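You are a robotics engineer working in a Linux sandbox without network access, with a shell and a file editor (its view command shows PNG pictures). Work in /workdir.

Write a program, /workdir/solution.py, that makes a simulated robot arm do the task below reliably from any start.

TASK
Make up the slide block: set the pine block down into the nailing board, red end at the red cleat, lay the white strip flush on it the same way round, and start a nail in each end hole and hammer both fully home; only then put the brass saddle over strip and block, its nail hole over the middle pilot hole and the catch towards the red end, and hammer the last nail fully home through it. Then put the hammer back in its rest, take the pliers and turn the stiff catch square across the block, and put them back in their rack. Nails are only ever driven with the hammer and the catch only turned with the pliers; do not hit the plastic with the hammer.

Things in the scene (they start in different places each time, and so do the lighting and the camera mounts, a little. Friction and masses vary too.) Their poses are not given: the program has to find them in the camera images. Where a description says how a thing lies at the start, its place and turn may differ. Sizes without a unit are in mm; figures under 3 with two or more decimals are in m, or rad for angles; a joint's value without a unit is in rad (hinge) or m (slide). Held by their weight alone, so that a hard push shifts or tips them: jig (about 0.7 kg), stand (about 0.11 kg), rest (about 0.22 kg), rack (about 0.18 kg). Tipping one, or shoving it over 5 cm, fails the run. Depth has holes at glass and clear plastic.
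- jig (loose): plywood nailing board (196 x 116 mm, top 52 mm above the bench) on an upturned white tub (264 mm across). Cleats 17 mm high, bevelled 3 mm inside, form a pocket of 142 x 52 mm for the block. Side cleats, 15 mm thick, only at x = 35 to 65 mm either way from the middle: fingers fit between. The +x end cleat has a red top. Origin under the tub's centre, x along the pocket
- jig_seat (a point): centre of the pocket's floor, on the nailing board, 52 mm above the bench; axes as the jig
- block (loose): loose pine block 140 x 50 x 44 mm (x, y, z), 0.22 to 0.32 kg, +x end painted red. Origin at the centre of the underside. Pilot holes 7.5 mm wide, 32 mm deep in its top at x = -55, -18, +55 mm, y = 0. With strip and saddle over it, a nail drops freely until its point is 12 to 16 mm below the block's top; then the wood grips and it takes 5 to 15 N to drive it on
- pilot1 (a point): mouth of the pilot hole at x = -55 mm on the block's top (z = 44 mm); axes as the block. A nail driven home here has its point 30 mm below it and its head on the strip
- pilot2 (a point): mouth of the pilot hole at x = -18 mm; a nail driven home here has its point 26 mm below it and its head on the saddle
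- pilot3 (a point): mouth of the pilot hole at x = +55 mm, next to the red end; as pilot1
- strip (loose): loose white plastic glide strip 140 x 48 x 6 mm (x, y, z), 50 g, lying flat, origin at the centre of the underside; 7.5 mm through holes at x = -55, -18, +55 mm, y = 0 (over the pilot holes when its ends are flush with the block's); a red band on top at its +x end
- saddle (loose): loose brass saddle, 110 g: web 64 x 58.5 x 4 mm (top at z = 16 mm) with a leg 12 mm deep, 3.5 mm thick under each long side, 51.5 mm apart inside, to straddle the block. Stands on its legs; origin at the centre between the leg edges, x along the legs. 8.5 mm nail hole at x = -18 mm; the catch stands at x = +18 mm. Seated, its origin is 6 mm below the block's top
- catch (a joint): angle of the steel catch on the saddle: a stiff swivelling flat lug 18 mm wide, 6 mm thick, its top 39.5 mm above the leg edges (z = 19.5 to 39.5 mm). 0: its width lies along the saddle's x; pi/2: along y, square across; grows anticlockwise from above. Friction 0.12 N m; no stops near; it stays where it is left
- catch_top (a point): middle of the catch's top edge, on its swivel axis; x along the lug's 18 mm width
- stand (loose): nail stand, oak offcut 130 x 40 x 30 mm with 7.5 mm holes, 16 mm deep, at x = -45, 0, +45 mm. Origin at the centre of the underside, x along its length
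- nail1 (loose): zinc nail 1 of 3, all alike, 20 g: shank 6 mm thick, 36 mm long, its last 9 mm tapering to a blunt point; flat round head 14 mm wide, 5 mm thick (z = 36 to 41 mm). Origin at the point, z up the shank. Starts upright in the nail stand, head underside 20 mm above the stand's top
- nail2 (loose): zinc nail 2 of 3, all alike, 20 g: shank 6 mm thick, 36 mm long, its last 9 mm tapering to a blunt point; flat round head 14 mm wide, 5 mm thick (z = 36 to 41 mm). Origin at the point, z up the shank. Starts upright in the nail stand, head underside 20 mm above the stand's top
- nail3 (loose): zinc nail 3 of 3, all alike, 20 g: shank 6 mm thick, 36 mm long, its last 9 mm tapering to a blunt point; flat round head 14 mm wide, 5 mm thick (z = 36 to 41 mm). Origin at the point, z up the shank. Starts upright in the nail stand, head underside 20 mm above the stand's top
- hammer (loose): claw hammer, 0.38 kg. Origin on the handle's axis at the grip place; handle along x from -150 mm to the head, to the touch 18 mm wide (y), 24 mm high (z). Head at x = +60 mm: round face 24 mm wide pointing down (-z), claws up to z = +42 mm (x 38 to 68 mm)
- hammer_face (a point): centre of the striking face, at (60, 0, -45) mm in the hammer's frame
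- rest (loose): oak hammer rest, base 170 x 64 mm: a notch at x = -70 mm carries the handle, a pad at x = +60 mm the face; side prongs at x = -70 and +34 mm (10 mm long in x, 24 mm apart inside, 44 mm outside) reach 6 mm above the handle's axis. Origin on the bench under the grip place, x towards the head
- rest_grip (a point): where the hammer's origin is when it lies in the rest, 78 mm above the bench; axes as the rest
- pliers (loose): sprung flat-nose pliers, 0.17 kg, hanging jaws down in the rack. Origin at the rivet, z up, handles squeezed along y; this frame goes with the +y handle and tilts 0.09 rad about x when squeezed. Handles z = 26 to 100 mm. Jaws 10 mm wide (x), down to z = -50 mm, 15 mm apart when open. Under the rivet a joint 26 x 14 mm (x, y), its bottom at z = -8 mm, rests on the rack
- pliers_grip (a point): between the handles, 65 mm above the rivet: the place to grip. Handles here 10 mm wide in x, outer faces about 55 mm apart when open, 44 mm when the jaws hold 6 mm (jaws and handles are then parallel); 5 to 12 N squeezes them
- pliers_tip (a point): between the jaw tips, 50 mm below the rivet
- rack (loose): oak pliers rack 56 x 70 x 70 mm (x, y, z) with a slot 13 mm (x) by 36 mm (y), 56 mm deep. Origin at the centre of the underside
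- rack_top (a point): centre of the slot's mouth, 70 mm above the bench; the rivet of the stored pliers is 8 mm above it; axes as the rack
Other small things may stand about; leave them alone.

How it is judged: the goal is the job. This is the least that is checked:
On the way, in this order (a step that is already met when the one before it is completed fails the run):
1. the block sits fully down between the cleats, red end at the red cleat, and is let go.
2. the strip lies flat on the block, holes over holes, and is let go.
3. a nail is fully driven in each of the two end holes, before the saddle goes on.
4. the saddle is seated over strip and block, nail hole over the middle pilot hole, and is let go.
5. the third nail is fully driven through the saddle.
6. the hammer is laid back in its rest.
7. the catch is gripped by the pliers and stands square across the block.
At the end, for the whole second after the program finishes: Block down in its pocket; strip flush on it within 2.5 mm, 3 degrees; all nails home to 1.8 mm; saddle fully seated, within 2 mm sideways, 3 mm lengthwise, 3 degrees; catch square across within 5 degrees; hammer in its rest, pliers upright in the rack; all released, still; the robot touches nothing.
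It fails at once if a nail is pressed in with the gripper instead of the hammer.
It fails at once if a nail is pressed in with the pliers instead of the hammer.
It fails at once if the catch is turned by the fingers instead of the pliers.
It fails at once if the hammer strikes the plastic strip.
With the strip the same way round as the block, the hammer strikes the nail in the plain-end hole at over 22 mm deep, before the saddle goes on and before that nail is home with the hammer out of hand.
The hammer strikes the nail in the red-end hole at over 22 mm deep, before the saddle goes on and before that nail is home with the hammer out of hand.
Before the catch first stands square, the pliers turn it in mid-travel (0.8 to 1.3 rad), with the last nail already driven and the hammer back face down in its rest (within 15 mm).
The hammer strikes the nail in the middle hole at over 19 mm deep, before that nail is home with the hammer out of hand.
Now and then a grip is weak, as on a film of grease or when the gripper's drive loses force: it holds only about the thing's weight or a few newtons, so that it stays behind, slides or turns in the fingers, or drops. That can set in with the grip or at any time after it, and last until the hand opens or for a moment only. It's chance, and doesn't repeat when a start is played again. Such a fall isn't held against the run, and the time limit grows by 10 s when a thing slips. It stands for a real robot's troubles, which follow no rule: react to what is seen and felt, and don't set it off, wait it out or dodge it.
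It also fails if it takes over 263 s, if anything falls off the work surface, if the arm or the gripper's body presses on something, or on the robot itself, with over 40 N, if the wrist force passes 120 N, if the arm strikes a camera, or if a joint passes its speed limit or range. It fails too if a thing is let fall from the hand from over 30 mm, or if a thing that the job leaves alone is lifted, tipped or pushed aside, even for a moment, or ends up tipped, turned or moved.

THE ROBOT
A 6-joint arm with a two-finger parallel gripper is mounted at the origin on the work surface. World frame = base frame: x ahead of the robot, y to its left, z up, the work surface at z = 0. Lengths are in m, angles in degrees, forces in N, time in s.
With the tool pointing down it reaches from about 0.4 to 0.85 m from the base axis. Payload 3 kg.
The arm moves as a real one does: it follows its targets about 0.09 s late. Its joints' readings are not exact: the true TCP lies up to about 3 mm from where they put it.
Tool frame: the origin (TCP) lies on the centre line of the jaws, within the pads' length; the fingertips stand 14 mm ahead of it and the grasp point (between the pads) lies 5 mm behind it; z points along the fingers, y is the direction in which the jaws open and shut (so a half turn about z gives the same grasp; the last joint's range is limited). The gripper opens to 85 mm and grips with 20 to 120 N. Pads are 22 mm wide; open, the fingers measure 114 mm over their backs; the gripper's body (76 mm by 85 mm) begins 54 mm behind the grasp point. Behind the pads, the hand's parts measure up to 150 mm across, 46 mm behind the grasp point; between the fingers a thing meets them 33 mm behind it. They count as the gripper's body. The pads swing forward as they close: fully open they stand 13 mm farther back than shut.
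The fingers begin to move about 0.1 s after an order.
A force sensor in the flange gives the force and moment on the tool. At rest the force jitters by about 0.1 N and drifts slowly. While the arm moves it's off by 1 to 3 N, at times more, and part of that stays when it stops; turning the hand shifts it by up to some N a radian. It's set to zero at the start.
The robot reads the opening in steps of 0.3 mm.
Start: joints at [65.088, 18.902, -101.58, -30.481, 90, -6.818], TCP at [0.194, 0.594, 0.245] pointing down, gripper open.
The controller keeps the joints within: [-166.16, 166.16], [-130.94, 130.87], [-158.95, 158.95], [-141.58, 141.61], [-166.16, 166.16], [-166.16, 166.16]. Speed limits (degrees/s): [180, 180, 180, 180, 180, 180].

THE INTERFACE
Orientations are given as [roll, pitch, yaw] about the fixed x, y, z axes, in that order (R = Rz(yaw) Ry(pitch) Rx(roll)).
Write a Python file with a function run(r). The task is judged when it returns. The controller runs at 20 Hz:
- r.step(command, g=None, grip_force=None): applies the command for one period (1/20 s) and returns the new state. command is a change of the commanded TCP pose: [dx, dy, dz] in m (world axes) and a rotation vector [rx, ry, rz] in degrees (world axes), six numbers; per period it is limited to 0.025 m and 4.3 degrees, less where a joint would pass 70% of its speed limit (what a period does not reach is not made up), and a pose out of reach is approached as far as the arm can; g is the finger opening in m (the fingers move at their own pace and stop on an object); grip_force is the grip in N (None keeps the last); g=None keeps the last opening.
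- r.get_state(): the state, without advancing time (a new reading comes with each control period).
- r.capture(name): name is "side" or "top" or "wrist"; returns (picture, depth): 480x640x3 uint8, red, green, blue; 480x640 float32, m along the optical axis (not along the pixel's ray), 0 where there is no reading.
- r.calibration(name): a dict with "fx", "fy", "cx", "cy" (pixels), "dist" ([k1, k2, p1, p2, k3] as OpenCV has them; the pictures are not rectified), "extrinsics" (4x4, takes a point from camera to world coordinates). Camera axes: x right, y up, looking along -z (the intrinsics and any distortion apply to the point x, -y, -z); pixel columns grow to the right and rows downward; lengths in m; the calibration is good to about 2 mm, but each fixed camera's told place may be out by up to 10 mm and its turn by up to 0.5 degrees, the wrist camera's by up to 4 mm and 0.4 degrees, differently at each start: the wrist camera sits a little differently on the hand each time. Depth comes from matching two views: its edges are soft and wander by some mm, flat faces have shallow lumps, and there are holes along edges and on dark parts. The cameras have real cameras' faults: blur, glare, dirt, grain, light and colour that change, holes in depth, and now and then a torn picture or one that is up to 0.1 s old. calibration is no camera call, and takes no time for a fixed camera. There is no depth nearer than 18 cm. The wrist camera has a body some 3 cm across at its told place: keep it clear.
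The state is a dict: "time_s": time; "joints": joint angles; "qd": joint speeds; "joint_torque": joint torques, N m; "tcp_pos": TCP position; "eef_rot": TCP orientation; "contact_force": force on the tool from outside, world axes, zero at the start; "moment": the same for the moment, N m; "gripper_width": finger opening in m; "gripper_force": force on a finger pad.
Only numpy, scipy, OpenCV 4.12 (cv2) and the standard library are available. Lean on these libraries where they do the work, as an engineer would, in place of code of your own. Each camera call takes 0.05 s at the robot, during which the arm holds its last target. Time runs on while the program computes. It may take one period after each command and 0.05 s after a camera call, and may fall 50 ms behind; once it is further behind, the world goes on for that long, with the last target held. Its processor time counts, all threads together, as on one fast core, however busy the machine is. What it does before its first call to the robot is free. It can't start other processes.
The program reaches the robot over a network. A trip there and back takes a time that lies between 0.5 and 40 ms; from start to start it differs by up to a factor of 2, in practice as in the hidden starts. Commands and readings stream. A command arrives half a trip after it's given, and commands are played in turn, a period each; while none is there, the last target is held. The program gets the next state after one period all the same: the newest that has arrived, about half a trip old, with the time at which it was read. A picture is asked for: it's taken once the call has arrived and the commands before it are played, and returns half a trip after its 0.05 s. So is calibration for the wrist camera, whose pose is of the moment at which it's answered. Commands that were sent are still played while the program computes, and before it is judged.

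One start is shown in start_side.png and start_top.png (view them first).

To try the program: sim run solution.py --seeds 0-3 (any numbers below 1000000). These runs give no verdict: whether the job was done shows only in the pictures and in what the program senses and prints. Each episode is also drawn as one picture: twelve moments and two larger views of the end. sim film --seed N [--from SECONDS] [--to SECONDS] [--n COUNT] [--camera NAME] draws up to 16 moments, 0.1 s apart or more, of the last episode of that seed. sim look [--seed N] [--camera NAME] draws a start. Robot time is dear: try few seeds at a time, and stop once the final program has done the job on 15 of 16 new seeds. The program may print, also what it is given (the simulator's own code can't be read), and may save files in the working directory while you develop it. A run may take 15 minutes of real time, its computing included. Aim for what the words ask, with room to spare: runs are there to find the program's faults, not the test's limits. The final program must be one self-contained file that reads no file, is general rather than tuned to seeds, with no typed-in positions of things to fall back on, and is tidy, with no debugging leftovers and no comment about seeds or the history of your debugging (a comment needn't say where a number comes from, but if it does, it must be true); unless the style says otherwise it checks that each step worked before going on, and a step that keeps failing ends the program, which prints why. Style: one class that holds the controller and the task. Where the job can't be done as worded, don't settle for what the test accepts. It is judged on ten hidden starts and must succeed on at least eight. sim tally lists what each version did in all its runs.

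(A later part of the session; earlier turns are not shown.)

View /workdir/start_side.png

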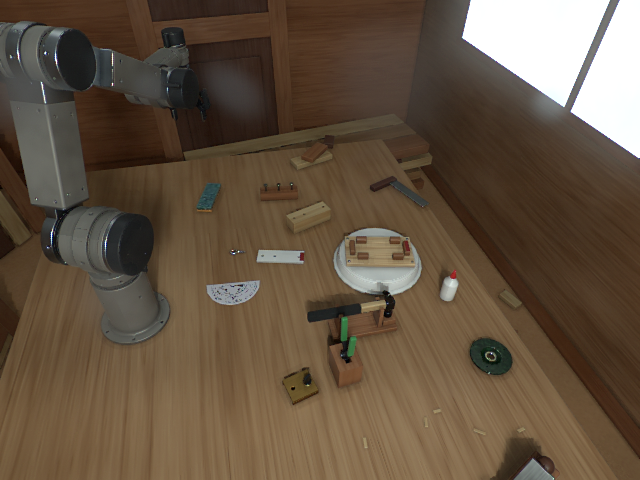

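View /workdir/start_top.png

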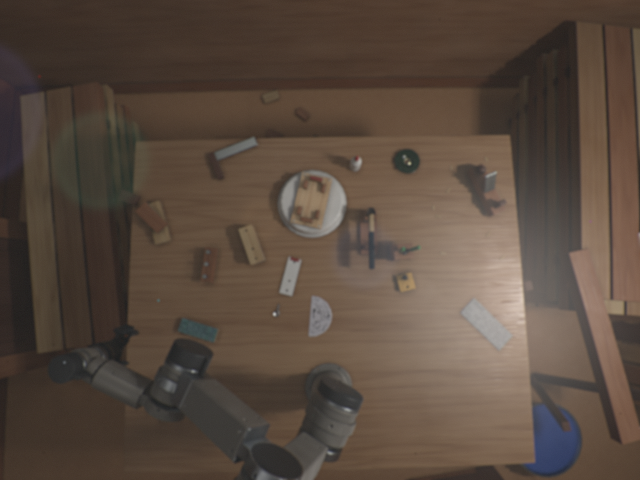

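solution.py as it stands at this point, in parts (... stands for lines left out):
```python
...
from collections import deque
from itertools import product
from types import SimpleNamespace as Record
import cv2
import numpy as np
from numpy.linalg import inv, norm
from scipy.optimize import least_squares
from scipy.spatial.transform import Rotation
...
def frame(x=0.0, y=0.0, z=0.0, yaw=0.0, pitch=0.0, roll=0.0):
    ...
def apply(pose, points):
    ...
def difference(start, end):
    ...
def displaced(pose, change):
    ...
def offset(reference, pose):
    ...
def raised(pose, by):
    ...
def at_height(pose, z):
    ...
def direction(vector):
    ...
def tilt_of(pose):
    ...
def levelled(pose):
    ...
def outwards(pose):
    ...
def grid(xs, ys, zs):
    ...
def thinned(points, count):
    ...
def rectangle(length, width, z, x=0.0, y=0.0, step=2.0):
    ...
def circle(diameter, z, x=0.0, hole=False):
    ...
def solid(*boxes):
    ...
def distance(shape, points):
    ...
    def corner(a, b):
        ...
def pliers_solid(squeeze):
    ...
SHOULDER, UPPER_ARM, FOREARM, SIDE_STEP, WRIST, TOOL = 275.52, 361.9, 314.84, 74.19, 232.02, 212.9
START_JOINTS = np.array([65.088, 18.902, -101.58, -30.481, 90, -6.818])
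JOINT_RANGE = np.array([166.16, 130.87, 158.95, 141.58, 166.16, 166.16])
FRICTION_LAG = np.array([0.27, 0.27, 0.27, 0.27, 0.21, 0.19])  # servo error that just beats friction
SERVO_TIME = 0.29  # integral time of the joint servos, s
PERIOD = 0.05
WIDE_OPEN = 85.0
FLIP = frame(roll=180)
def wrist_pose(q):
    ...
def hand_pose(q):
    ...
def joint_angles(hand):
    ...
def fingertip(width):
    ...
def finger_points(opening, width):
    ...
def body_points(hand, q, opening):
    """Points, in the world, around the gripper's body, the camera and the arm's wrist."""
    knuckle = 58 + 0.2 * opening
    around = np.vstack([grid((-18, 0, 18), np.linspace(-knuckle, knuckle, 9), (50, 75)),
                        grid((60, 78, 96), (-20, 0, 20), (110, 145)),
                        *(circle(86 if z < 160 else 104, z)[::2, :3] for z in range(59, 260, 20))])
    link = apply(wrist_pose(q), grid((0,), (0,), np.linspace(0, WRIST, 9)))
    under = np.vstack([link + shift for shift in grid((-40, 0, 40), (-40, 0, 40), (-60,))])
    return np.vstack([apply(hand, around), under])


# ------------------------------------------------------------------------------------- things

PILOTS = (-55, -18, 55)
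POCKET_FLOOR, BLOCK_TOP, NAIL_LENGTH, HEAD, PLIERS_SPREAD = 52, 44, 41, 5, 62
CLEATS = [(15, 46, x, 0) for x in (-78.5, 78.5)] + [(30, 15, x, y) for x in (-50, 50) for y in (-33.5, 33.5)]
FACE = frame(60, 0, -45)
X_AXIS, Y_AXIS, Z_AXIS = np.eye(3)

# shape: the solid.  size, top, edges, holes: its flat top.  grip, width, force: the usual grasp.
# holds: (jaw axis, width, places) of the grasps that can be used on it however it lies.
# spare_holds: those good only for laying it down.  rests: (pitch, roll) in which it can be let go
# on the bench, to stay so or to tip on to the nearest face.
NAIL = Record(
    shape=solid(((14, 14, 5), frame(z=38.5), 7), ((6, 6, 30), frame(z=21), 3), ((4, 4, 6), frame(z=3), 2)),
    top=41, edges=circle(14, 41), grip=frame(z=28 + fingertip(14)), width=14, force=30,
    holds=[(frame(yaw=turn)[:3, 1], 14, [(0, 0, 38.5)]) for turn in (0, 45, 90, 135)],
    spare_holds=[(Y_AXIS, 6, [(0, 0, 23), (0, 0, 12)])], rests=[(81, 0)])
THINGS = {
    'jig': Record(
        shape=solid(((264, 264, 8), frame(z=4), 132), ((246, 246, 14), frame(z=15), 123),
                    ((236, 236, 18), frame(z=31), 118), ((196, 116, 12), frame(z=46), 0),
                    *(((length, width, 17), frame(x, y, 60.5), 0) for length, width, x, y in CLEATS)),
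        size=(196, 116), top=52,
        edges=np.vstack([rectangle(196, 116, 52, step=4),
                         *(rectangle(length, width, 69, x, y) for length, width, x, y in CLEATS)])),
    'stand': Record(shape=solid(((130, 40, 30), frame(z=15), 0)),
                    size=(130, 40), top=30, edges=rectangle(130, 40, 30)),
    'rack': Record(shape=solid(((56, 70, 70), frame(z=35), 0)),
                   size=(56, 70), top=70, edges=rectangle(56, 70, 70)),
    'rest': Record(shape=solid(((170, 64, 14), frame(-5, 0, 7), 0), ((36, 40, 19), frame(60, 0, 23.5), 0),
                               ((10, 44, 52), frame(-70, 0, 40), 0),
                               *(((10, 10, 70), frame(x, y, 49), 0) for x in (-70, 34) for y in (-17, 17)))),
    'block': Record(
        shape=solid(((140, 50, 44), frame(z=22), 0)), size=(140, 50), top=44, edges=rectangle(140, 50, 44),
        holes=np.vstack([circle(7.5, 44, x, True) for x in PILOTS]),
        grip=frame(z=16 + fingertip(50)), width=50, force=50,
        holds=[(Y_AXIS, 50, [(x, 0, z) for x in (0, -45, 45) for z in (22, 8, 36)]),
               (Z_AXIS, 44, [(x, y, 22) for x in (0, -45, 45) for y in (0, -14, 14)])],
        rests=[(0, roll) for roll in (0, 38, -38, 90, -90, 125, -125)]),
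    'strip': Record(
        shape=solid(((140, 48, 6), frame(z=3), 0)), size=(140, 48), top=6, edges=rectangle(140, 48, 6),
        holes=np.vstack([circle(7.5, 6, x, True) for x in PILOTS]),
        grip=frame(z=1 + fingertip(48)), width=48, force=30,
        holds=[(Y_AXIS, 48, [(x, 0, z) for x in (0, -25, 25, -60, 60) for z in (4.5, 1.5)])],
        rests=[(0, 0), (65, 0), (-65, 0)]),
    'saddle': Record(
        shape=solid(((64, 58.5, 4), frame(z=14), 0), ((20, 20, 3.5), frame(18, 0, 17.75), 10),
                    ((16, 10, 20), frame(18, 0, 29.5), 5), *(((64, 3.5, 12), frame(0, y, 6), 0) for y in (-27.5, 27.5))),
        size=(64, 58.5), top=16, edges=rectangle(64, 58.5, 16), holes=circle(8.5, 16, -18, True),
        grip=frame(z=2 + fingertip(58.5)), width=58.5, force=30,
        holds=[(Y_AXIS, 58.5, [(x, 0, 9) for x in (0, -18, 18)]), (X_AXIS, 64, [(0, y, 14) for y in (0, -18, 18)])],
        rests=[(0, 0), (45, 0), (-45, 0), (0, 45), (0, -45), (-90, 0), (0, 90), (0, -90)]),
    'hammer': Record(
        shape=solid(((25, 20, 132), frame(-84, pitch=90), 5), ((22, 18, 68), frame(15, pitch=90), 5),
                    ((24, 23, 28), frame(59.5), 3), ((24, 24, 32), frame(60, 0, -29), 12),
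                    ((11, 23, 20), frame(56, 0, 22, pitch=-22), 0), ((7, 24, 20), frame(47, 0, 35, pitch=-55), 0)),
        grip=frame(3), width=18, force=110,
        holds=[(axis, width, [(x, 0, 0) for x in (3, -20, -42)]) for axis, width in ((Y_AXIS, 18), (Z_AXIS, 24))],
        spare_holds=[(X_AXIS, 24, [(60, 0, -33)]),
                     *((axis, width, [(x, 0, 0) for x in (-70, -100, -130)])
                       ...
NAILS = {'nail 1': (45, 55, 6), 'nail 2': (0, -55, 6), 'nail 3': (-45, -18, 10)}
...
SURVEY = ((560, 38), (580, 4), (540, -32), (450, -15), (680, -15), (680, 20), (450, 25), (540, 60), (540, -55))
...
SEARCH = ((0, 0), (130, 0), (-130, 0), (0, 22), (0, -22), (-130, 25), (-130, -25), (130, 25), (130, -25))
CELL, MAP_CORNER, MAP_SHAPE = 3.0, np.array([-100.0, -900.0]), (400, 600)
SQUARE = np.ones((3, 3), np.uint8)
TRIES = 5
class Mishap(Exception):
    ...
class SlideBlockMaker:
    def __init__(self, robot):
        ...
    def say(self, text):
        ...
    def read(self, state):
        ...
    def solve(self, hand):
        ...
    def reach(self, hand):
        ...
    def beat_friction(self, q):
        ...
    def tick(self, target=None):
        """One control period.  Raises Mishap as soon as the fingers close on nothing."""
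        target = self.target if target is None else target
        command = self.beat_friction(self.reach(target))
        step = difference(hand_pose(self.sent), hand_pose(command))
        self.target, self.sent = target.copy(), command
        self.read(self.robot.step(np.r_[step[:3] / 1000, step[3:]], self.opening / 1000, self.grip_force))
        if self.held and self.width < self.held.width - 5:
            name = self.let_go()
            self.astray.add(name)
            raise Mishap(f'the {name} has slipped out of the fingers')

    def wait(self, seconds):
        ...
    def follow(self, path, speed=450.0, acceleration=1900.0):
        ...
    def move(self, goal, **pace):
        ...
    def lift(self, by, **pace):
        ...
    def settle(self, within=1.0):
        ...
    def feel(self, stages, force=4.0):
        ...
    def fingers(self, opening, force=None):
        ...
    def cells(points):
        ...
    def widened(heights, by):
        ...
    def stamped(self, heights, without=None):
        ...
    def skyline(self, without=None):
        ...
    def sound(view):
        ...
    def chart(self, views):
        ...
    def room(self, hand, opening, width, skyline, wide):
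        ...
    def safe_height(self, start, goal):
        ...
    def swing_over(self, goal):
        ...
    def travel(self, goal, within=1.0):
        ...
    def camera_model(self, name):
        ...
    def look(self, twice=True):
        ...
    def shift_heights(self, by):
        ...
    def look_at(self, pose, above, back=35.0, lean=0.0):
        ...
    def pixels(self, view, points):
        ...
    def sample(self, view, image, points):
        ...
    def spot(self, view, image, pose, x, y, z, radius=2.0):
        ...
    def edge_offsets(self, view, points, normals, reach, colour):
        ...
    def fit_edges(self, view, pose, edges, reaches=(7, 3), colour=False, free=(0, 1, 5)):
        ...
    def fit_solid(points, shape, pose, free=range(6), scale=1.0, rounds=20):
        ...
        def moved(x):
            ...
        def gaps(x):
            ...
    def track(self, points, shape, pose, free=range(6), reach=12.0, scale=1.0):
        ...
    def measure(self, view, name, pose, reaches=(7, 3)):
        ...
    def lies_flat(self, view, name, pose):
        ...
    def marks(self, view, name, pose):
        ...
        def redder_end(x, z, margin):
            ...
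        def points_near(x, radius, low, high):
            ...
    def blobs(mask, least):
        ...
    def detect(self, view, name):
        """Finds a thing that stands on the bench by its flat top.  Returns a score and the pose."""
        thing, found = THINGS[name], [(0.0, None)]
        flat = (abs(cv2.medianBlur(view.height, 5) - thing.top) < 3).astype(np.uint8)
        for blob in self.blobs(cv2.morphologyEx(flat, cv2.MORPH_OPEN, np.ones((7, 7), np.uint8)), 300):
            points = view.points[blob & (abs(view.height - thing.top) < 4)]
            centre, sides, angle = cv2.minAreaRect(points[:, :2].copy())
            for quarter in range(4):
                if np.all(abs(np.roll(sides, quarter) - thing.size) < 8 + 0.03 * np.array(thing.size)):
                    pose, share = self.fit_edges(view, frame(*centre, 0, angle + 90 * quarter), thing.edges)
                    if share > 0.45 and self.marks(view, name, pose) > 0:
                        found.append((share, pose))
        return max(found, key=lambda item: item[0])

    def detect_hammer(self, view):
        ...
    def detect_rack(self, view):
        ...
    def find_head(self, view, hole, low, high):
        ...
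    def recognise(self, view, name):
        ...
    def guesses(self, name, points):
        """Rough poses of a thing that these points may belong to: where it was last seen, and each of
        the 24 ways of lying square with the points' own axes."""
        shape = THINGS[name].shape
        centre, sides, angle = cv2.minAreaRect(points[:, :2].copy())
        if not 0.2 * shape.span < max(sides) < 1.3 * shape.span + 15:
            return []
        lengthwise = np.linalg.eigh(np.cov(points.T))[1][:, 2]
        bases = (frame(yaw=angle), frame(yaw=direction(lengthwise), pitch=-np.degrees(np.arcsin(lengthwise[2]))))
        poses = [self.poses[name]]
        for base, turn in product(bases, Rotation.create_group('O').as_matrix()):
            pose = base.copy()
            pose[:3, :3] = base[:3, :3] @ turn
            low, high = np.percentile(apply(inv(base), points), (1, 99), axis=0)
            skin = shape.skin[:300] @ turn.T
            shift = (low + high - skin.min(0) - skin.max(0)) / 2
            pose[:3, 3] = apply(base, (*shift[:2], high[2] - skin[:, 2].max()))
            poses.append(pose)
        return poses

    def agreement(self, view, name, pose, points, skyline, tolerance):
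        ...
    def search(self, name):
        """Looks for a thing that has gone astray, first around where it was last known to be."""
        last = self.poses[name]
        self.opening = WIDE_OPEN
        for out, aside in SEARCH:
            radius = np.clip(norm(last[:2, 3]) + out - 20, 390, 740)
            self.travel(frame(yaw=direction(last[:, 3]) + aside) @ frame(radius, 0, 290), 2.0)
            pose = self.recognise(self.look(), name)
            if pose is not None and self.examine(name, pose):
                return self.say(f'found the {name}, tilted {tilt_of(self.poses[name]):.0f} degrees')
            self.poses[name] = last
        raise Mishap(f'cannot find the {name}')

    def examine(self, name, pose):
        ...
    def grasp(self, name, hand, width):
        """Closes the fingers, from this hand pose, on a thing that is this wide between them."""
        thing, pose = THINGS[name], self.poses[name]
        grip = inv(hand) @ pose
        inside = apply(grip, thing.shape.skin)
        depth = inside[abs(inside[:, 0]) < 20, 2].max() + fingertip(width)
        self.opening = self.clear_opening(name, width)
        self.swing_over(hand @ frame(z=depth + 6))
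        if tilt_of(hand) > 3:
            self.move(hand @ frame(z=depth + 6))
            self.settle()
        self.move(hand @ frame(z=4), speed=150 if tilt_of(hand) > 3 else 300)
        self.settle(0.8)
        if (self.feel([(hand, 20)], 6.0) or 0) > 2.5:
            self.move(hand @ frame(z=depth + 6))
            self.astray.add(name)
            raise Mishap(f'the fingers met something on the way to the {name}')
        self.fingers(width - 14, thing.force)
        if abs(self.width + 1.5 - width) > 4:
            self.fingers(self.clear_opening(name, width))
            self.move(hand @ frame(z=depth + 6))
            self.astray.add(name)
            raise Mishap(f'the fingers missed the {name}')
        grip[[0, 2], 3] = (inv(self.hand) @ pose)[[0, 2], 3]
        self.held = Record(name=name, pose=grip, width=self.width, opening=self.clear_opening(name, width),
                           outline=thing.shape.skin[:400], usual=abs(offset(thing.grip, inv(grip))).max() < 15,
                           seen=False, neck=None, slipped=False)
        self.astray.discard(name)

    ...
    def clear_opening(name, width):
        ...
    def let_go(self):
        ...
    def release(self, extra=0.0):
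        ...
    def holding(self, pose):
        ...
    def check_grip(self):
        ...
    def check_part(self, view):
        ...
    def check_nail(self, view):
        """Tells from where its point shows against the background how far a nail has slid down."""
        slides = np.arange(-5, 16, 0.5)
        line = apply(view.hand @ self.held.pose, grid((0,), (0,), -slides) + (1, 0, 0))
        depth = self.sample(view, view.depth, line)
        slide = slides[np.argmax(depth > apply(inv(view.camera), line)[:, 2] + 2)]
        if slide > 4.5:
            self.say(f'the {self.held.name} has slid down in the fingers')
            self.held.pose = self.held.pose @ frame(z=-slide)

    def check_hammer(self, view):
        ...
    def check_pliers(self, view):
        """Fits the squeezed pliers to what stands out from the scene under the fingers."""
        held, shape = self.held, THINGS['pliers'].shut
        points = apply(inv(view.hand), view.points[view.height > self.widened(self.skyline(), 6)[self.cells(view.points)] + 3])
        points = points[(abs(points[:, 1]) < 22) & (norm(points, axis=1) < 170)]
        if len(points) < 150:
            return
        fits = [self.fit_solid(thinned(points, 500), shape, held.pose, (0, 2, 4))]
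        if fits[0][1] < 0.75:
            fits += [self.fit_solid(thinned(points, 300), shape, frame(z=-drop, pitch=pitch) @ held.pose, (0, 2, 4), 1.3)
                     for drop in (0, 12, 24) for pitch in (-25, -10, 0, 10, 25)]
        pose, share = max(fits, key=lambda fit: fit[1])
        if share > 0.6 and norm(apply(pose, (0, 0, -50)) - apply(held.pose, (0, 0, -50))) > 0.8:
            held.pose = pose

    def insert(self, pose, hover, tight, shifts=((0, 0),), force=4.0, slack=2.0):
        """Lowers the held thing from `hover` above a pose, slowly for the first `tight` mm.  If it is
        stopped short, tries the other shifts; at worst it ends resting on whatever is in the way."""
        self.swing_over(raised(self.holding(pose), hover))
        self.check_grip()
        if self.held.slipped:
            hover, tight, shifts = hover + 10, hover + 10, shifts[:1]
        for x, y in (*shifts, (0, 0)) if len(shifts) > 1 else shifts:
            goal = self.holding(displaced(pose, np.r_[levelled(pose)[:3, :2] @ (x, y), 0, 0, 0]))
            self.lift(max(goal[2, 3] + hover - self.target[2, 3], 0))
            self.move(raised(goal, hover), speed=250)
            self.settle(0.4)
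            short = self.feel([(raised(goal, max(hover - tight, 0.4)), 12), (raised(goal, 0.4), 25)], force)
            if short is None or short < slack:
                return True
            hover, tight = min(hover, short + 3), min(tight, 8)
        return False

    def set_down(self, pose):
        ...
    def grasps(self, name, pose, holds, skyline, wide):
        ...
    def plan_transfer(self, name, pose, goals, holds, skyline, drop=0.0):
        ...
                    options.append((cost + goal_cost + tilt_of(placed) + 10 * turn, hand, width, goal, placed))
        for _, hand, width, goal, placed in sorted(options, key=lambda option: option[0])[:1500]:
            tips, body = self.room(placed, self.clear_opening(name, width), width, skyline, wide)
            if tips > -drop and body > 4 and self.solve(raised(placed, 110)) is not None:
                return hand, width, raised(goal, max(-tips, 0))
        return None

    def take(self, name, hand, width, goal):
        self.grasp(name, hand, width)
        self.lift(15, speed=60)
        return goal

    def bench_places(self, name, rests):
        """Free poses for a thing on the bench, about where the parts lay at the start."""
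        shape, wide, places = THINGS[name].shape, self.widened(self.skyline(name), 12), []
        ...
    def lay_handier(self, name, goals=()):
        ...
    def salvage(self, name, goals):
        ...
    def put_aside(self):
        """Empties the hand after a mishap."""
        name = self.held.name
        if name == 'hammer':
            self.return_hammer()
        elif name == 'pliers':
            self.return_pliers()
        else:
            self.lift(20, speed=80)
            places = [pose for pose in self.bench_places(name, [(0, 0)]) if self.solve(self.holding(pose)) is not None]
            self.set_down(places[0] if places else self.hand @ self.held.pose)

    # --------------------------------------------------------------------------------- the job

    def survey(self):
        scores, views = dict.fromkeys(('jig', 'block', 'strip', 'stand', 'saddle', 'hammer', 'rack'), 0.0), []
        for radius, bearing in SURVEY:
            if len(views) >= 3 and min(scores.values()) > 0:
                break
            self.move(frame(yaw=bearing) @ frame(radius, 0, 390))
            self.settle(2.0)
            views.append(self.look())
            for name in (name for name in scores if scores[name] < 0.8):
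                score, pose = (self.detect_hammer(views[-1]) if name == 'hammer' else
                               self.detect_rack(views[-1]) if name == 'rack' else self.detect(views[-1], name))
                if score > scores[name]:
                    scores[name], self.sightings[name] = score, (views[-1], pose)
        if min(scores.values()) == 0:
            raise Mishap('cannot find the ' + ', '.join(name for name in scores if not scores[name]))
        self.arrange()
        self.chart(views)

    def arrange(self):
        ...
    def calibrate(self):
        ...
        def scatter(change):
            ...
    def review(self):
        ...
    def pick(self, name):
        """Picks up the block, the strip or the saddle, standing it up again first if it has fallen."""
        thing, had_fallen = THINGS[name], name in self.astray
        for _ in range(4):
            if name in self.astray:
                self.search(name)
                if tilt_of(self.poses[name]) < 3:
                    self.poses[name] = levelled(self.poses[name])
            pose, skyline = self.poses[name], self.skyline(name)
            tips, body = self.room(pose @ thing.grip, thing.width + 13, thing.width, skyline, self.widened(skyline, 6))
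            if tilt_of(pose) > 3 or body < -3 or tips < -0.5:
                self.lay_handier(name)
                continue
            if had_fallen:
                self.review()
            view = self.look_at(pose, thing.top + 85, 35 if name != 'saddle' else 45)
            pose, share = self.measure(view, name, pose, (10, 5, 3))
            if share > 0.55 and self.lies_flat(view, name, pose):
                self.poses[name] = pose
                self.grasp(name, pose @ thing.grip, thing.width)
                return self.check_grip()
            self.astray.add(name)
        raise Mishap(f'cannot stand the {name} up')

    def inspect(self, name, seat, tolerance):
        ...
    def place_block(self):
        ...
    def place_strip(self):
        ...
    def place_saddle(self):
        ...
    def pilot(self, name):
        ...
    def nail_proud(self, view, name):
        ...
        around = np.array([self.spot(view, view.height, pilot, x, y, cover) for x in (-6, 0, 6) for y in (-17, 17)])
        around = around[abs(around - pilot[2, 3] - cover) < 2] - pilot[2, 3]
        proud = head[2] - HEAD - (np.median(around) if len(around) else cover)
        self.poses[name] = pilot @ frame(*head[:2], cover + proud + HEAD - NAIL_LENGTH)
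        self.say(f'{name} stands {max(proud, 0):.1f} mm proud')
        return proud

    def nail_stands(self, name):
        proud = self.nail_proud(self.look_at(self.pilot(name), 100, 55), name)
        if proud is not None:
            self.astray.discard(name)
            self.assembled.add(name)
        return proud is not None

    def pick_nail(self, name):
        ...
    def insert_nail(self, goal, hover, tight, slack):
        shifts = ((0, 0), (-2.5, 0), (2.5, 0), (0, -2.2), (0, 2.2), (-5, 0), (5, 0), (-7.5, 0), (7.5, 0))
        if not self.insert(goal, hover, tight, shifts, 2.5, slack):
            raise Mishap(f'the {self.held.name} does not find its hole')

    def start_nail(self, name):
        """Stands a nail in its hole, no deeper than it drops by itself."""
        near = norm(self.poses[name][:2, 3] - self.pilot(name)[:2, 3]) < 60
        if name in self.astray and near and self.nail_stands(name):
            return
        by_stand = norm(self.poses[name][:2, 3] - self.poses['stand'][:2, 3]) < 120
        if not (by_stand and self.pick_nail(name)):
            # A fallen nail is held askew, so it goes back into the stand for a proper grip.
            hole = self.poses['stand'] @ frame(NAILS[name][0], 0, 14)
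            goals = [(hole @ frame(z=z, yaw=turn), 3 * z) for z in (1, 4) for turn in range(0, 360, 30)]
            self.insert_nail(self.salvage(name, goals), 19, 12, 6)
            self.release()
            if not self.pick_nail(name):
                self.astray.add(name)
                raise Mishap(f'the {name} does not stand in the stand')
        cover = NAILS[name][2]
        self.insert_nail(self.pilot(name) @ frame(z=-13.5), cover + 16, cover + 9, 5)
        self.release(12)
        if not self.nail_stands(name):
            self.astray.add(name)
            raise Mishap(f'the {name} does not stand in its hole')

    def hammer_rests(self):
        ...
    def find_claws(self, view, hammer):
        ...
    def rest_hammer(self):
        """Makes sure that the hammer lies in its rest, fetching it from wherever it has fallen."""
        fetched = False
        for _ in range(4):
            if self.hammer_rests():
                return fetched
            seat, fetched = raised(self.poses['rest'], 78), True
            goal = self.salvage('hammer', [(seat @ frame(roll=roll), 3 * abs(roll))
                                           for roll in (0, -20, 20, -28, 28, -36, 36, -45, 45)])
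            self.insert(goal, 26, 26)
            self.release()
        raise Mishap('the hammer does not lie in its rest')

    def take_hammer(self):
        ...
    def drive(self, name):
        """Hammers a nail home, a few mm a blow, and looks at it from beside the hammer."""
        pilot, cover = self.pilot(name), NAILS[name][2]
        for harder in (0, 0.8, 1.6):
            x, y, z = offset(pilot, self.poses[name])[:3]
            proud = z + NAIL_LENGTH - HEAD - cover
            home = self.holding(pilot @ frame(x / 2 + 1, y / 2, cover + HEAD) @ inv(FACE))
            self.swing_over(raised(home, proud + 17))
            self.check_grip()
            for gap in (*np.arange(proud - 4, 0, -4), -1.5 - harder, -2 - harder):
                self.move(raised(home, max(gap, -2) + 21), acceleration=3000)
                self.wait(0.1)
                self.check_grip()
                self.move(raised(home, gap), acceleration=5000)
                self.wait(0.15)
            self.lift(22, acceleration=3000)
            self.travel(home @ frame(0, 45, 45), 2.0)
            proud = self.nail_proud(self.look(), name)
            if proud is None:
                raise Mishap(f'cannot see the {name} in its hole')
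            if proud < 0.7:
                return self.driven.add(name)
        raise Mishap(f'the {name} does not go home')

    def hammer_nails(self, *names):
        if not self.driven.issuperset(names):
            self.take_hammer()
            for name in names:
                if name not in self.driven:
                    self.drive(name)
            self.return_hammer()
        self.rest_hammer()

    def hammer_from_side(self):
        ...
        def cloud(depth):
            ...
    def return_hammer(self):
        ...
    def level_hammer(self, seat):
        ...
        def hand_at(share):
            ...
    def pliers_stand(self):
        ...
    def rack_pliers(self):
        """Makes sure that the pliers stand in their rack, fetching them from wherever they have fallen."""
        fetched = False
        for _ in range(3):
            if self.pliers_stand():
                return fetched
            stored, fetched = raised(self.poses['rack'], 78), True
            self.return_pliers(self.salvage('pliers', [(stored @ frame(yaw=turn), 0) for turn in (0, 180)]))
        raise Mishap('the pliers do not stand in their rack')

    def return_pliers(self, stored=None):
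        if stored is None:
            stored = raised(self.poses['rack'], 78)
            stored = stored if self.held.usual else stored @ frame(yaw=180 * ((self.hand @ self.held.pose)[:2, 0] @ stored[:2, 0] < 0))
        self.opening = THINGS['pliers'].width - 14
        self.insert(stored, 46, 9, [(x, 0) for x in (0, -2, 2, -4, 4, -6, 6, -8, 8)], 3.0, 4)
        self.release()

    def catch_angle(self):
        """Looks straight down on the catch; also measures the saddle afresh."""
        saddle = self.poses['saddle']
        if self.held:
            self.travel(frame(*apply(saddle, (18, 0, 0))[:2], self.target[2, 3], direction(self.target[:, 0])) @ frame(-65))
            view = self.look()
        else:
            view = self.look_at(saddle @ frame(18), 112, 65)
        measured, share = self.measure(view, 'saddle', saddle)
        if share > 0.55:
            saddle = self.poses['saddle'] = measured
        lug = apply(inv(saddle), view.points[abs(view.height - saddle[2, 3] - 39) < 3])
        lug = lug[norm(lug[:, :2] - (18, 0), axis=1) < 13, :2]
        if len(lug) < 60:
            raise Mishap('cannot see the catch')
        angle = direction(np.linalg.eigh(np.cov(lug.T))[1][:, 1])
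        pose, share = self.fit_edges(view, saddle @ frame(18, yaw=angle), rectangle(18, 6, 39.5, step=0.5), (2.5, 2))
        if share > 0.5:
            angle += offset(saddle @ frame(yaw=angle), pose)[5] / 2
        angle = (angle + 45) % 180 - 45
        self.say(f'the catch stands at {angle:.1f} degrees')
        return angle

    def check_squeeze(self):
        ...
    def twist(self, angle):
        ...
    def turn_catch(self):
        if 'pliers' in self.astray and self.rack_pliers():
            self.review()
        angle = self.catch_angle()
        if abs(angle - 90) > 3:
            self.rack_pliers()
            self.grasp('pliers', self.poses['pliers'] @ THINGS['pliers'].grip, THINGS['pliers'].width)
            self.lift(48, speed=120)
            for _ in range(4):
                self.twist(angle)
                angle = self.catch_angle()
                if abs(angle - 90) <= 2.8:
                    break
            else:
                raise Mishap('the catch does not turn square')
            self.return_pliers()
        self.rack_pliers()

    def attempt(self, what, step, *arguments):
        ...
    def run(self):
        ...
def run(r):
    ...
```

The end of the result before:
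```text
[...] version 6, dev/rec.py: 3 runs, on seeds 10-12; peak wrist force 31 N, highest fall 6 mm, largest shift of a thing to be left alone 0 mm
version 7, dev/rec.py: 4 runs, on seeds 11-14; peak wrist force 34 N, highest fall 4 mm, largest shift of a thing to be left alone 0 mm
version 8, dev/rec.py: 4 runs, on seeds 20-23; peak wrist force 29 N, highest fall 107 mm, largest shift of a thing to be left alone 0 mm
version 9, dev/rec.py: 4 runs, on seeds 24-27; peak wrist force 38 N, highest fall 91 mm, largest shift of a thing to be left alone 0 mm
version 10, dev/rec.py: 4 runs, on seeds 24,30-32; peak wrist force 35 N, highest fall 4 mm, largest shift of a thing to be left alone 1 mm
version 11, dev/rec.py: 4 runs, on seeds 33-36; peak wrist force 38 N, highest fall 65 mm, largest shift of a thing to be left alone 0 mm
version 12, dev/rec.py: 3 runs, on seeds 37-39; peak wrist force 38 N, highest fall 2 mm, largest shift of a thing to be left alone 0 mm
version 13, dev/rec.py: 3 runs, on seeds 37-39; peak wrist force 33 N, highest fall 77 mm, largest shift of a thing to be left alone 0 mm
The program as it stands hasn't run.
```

```bash
cd /workdir && cp solution.py dev/v2_pre_tidy.py && cat > /tmp/e.py <<'EOF'
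exec(open('/workdir/dev/ed.py').read())
rep("""                    ((16, 10, 20), frame(18, 0, 29.5), 5), *(((64, 3.5, 12), frame(0, y, 6), 0) for y in (-27.5, 27.5))),
""","""                    ((16, 10, 20), frame(18, 0, 29.5), 5),
                    *(((64, 3.5, 12), frame(0, y, 6), 0) for y in (-27.5, 27.5))),
""")
rep("""        points = apply(inv(view.hand), view.points[view.height > self.widened(self.skyline(), 6)[self.cells(view.points)] + 3])
""","""        scene = self.widened(self.skyline(), 6)[self.cells(view.points)]
        points = apply(inv(view.hand), view.points[view.height > scene + 3])
""")
rep("""            fits += [self.fit_solid(thinned(points, 300), shape, frame(z=-drop, pitch=pitch) @ held.pose, (0, 2, 4), 1.3)
                     for drop in (0, 12, 24) for pitch in (-25, -10, 0, 10, 25)]
""","""            slips = [frame(z=-drop, pitch=pitch) for drop in (0, 12, 24) for pitch in (-25, -10, 0, 10, 25)]
            fits += [self.fit_solid(thinned(points, 300), shape, slip @ held.pose, (0, 2, 4), 1.3) for slip in slips]
""")
rep("""    def return_pliers(self, stored=None):
        if stored is None:
            stored = raised(self.poses['rack'], 78)
            stored = stored if self.held.usual else stored @ frame(yaw=180 * ((self.hand @ self.held.pose)[:2, 0] @ stored[:2, 0] < 0))
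""","""    def return_pliers(self, stored=None):
        \"\"\"Stands the squeezed pliers in the rack, in the pose given or else the nearer way round.\"\"\"
        if stored is None:
            stored = raised(self.poses['rack'], 78)
            if not self.held.usual and (self.hand @ self.held.pose)[:2, 0] @ stored[:2, 0] < 0:
                stored = stored @ frame(yaw=180)
""")
rep("""            self.travel(frame(*apply(saddle, (18, 0, 0))[:2], self.target[2, 3], direction(self.target[:, 0])) @ frame(-65))
""","""            x, y, _ = apply(saddle, (18, 0, 0))
            self.travel(frame(x, y, self.target[2, 3], direction(self.target[:, 0])) @ frame(-65))
""")
rep("        centre, sides, angle = cv2.minAreaRect(points[:, :2].copy())\n        if not 0.2","        _, sides, angle = cv2.minAreaRect(points[:, :2].copy())\n        if not 0.2")
rep("""                return self.say(f'found the {name}, tilted {tilt_of(self.poses[name]):.0f} degrees')
""","""                self.say(f'found the {name}, tilted {tilt_of(self.poses[name]):.0f} degrees')
                return
""")
rep("""                return self.check_grip()
""","""                self.check_grip()
                return
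""")
rep("""                return self.driven.add(name)
""","""                self.driven.add(name)
                return
""")
rep("f'the {name} has slipped out of the fingers'","f'the fingers have lost the {name}'")
rep("f'the {self.held.name} has slid down in the fingers'","f'{self.held.name} has slid down in the fingers'")
rep("f'the {self.held.name} does not find its hole'","f'{self.held.name} does not find its hole'")
rep("f'the {name} does not stand in the stand'","f'{name} does not stand in the stand'")
rep("f'the {name} does not stand in its hole'","f'{name} does not stand in its hole'")
rep("f'cannot see the {name} in its hole'","f'cannot see {name} in its hole'")
rep("f'the {name} does not go home'","f'{name} does not go home'")
rep("""    def take(self, name, hand, width, goal):
""","""    def take(self, name, hand, width, goal):
        \"\"\"Makes the grasp of a planned transfer and lifts the thing clear; returns the plan's goal.\"\"\"
""")
rep("""        self.opening = self.clear_opening(name, width)
        self.swing_over(hand @ frame(z=depth + 6))
""","""        self.opening = opening = self.clear_opening(name, width)
        self.swing_over(hand @ frame(z=depth + 6))
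""")
rep("            self.fingers(self.clear_opening(name, width))\n","            self.fingers(opening)\n")
rep("width=self.width, opening=self.clear_opening(name, width),","width=self.width, opening=opening,")
rep("""            self.return_hammer()
        self.rest_hammer()
""","""            self.return_hammer()
        if self.rest_hammer():
            self.review()
""")
rep("""            self.return_pliers()
        self.rack_pliers()

""","""            self.return_pliers()
        if self.rack_pliers() and abs(self.catch_angle() - 90) > 3:
            raise Mishap('the catch has been knocked out of square')

""")
rep("""        \"\"\"Makes sure that the hammer lies in its rest, fetching it from wherever it has fallen.\"\"\"
""","""        \"\"\"Makes sure that the hammer lies in its rest; returns whether it had to be fetched after a fall.\"\"\"
""")
rep("""        \"\"\"Makes sure that the pliers stand in their rack, fetching them from wherever they have fallen.\"\"\"
""","""        \"\"\"Makes sure that the pliers stand in their rack; returns whether they had to be fetched after a fall.\"\"\"
""")
rep("""    def survey(self):
""","""    def survey(self):
        \"\"\"Looks over the bench with the wrist camera until everything has been found.\"\"\"
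""")
rep("""    def nail_stands(self, name):
""","""    def nail_stands(self, name):
        \"\"\"Looks whether a nail stands in its pilot hole.\"\"\"
""")
rep("""    def hammer_nails(self, *names):
""","""    def hammer_nails(self, *names):
        \"\"\"Takes the hammer, drives those of the nails that are not home yet, and lays it back.\"\"\"
""")
save()
EOF
python3 /tmp/e.py && awk 'length>120{print FILENAME": "FNR}' solution.py; python3 -m pyflakes solution.py 2>&1 | head; python3 -c "import ast;ast.parse(open('/workdir/solution.py').read())"; time sim run solution.py --seeds 100-103
```

```text
seed 100: ran (145.45 s, 0.2 s of it while the program computed)
  peaks (forces smoothed over 0.04 s; joint_speed as a share of its limit): {'wrist_N': 28.31, 'joint_speed': 0.45}
  printed:
      5.0 s: finding the things: done
     15.5 s: calibrating: done
     26.8 s: the block lies flat, 0.5 mm from its place
     26.8 s: setting the block: done
     35.7 s: the strip lies flat, 0.7 mm from its place
     35.7 s: laying the strip: done
     46.7 s: nail 1 stands 9.0 mm proud
     46.7 s: starting the red end nail: done
     58.5 s: nail 2 stands 9.0 mm proud
     58.5 s: starting the plain end nail: done
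     69.9 s: nail 1 stands 0.0 mm proud
     75.1 s: nail 2 stands 0.0 mm proud
     81.2 s: hammering the end nails: done
     94.6 s: the saddle lies flat, 0.8 mm from its place
     94.6 s: seating the saddle: done
    105.5 s: nail 3 stands 4.1 mm proud
    105.5 s: starting the middle nail: done
    115.9 s: nail 3 stands 0.2 mm proud
    122.6 s: hammering the middle nail: done
    124.8 s: the catch stands at 27.4 degrees
    136.9 s: the catch stands at 88.1 degrees
    144.0 s: turning the catch: done
    144.0 s: the slide block is made up
seed 101: ran (140.57 s, 0.35 s of it while the program computed)
  peaks (forces smoothed over 0.04 s; joint_speed as a share of its limit): {'wrist_N': 35.31, 'joint_speed': 0.45}
  printed:
      4.9 s: finding the things: done
     15.6 s: calibrating: done
     28.4 s: the block lies flat, 0.6 mm from its place
     28.4 s: setting the block: done
     37.3 s: the strip lies flat, 0.8 mm from its place
     37.3 s: laying the strip: done
     47.9 s: nail 1 stands 8.8 mm proud
     47.9 s: starting the red end nail: done
     58.5 s: nail 2 stands 9.7 mm proud
     58.5 s: starting the plain end nail: done
     68.3 s: nail 1 stands 0.0 mm proud
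     73.4 s: nail 2 stands 0.1 mm proud
     78.6 s: hammering the end nails: done
     92.1 s: the saddle lies flat, 0.5 mm from its place
     92.1 s: seating the saddle: done
    103.0 s: nail 3 stands 4.3 mm proud
    103.0 s: starting the middle nail: done
    111.9 s: nail 3 stands 0.1 mm proud
    117.1 s: hammering the middle nail: done
    118.9 s: the catch stands at 22.7 degrees
    131.4 s: the catch stands at 89.5 degrees
    139.2 s: turning the catch: done
    139.2 s: the slide block is made up
seed 102: ran (142.37 s, 0.58 s of it while the program computed)
  peaks (forces smoothed over 0.04 s; joint_speed as a share of its limit): {'wrist_N': 29.51, 'joint_speed': 0.45}
  printed:
      5.3 s: finding the things: done
     14.6 s: calibrating: done
     26.0 s: the block lies flat, 0.8 mm from its place
     26.0 s: setting the block: done
     34.4 s: the strip lies flat, 0.8 mm from its place
     34.4 s: laying the strip: done
     45.2 s: nail 1 stands 8.9 mm proud
     45.2 s: starting the red end nail: done
     55.9 s: nail 2 stands 7.7 mm proud
     55.9 s: starting the plain end nail: done
     66.2 s: nail 1 stands 0.1 mm proud
     70.5 s: nail 2 stands 0.0 mm proud
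     76.1 s: hammering the end nails: done
     87.7 s: the saddle lies flat, 1.0 mm from its place
     87.7 s: seating the saddle: done
     98.7 s: nail 3 stands 4.7 mm proud
     98.7 s: starting the middle nail: done
    102.9 s: hammering the middle nail: the hammer has turned in the fingers
    113.5 s: nail 3 stands 0.2 mm proud
    119.5 s: hammering the middle nail: done
    121.3 s: the catch stands at 16.7 degrees
    133.6 s: the catch stands at 89.4 degrees
    141.0 s: turning the catch: done
    141.0 s: the slide block is made up
seed 103: ran (133.91 s, 0.39 s of it while the program computed)
  peaks (forces smoothed over 0.04 s; joint_speed as a share of its limit): {'wrist_N': 28.37, 'joint_speed': 0.44}
  printed:
      4.8 s: finding the things: done
     14.8 s: calibrating: done
     26.5 s: the block lies flat, 0.5 mm from its place
     26.5 s: setting the block: done
     35.3 s: the strip lies flat, 0.4 mm from its place
     35.3 s: laying the strip: done
     45.9 s: nail 1 stands 8.4 mm proud
     45.9 s: starting the red end nail: done
     56.3 s: nail 2 stands 8.0 mm proud
     56.3 s: starting the plain end nail: done
     66.2 s: nail 1 stands 0.0 mm proud
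     70.4 s: nail 2 stands 0.0 mm proud
     75.6 s: hammering the end nails: done
     87.2 s: the saddle lies flat, 0.6 mm from its place
     87.2 s: seating the saddle: done
     98.6 s: nail 3 stands 3.6 mm proud
     98.6 s: starting the middle nail: done
    106.5 s: nail 3 stands 0.3 mm proud
    111.7 s: hammering the middle nail: done
    113.2 s: the catch stands at 12.5 degrees
    125.3 s: the catch stands at 91.9 degrees
    132.5 s: turning the catch: done
    132.5 s: the slide block is made up
seed 100 drawn, picture: /workdir/pics/film_41_100.png
seed 101 drawn, picture: /workdir/pics/film_41_101.png
seed 102 drawn, picture: /workdir/pics/film_41_102.png
seed 103 drawn, picture: /workdir/pics/film_41_103.png
4 run

real	5m0.108s
user	0m0.035s
sys	0m0.000s
```

View /workdir/pics/film_41_100.png

View /workdir/pics/film_41_102.png

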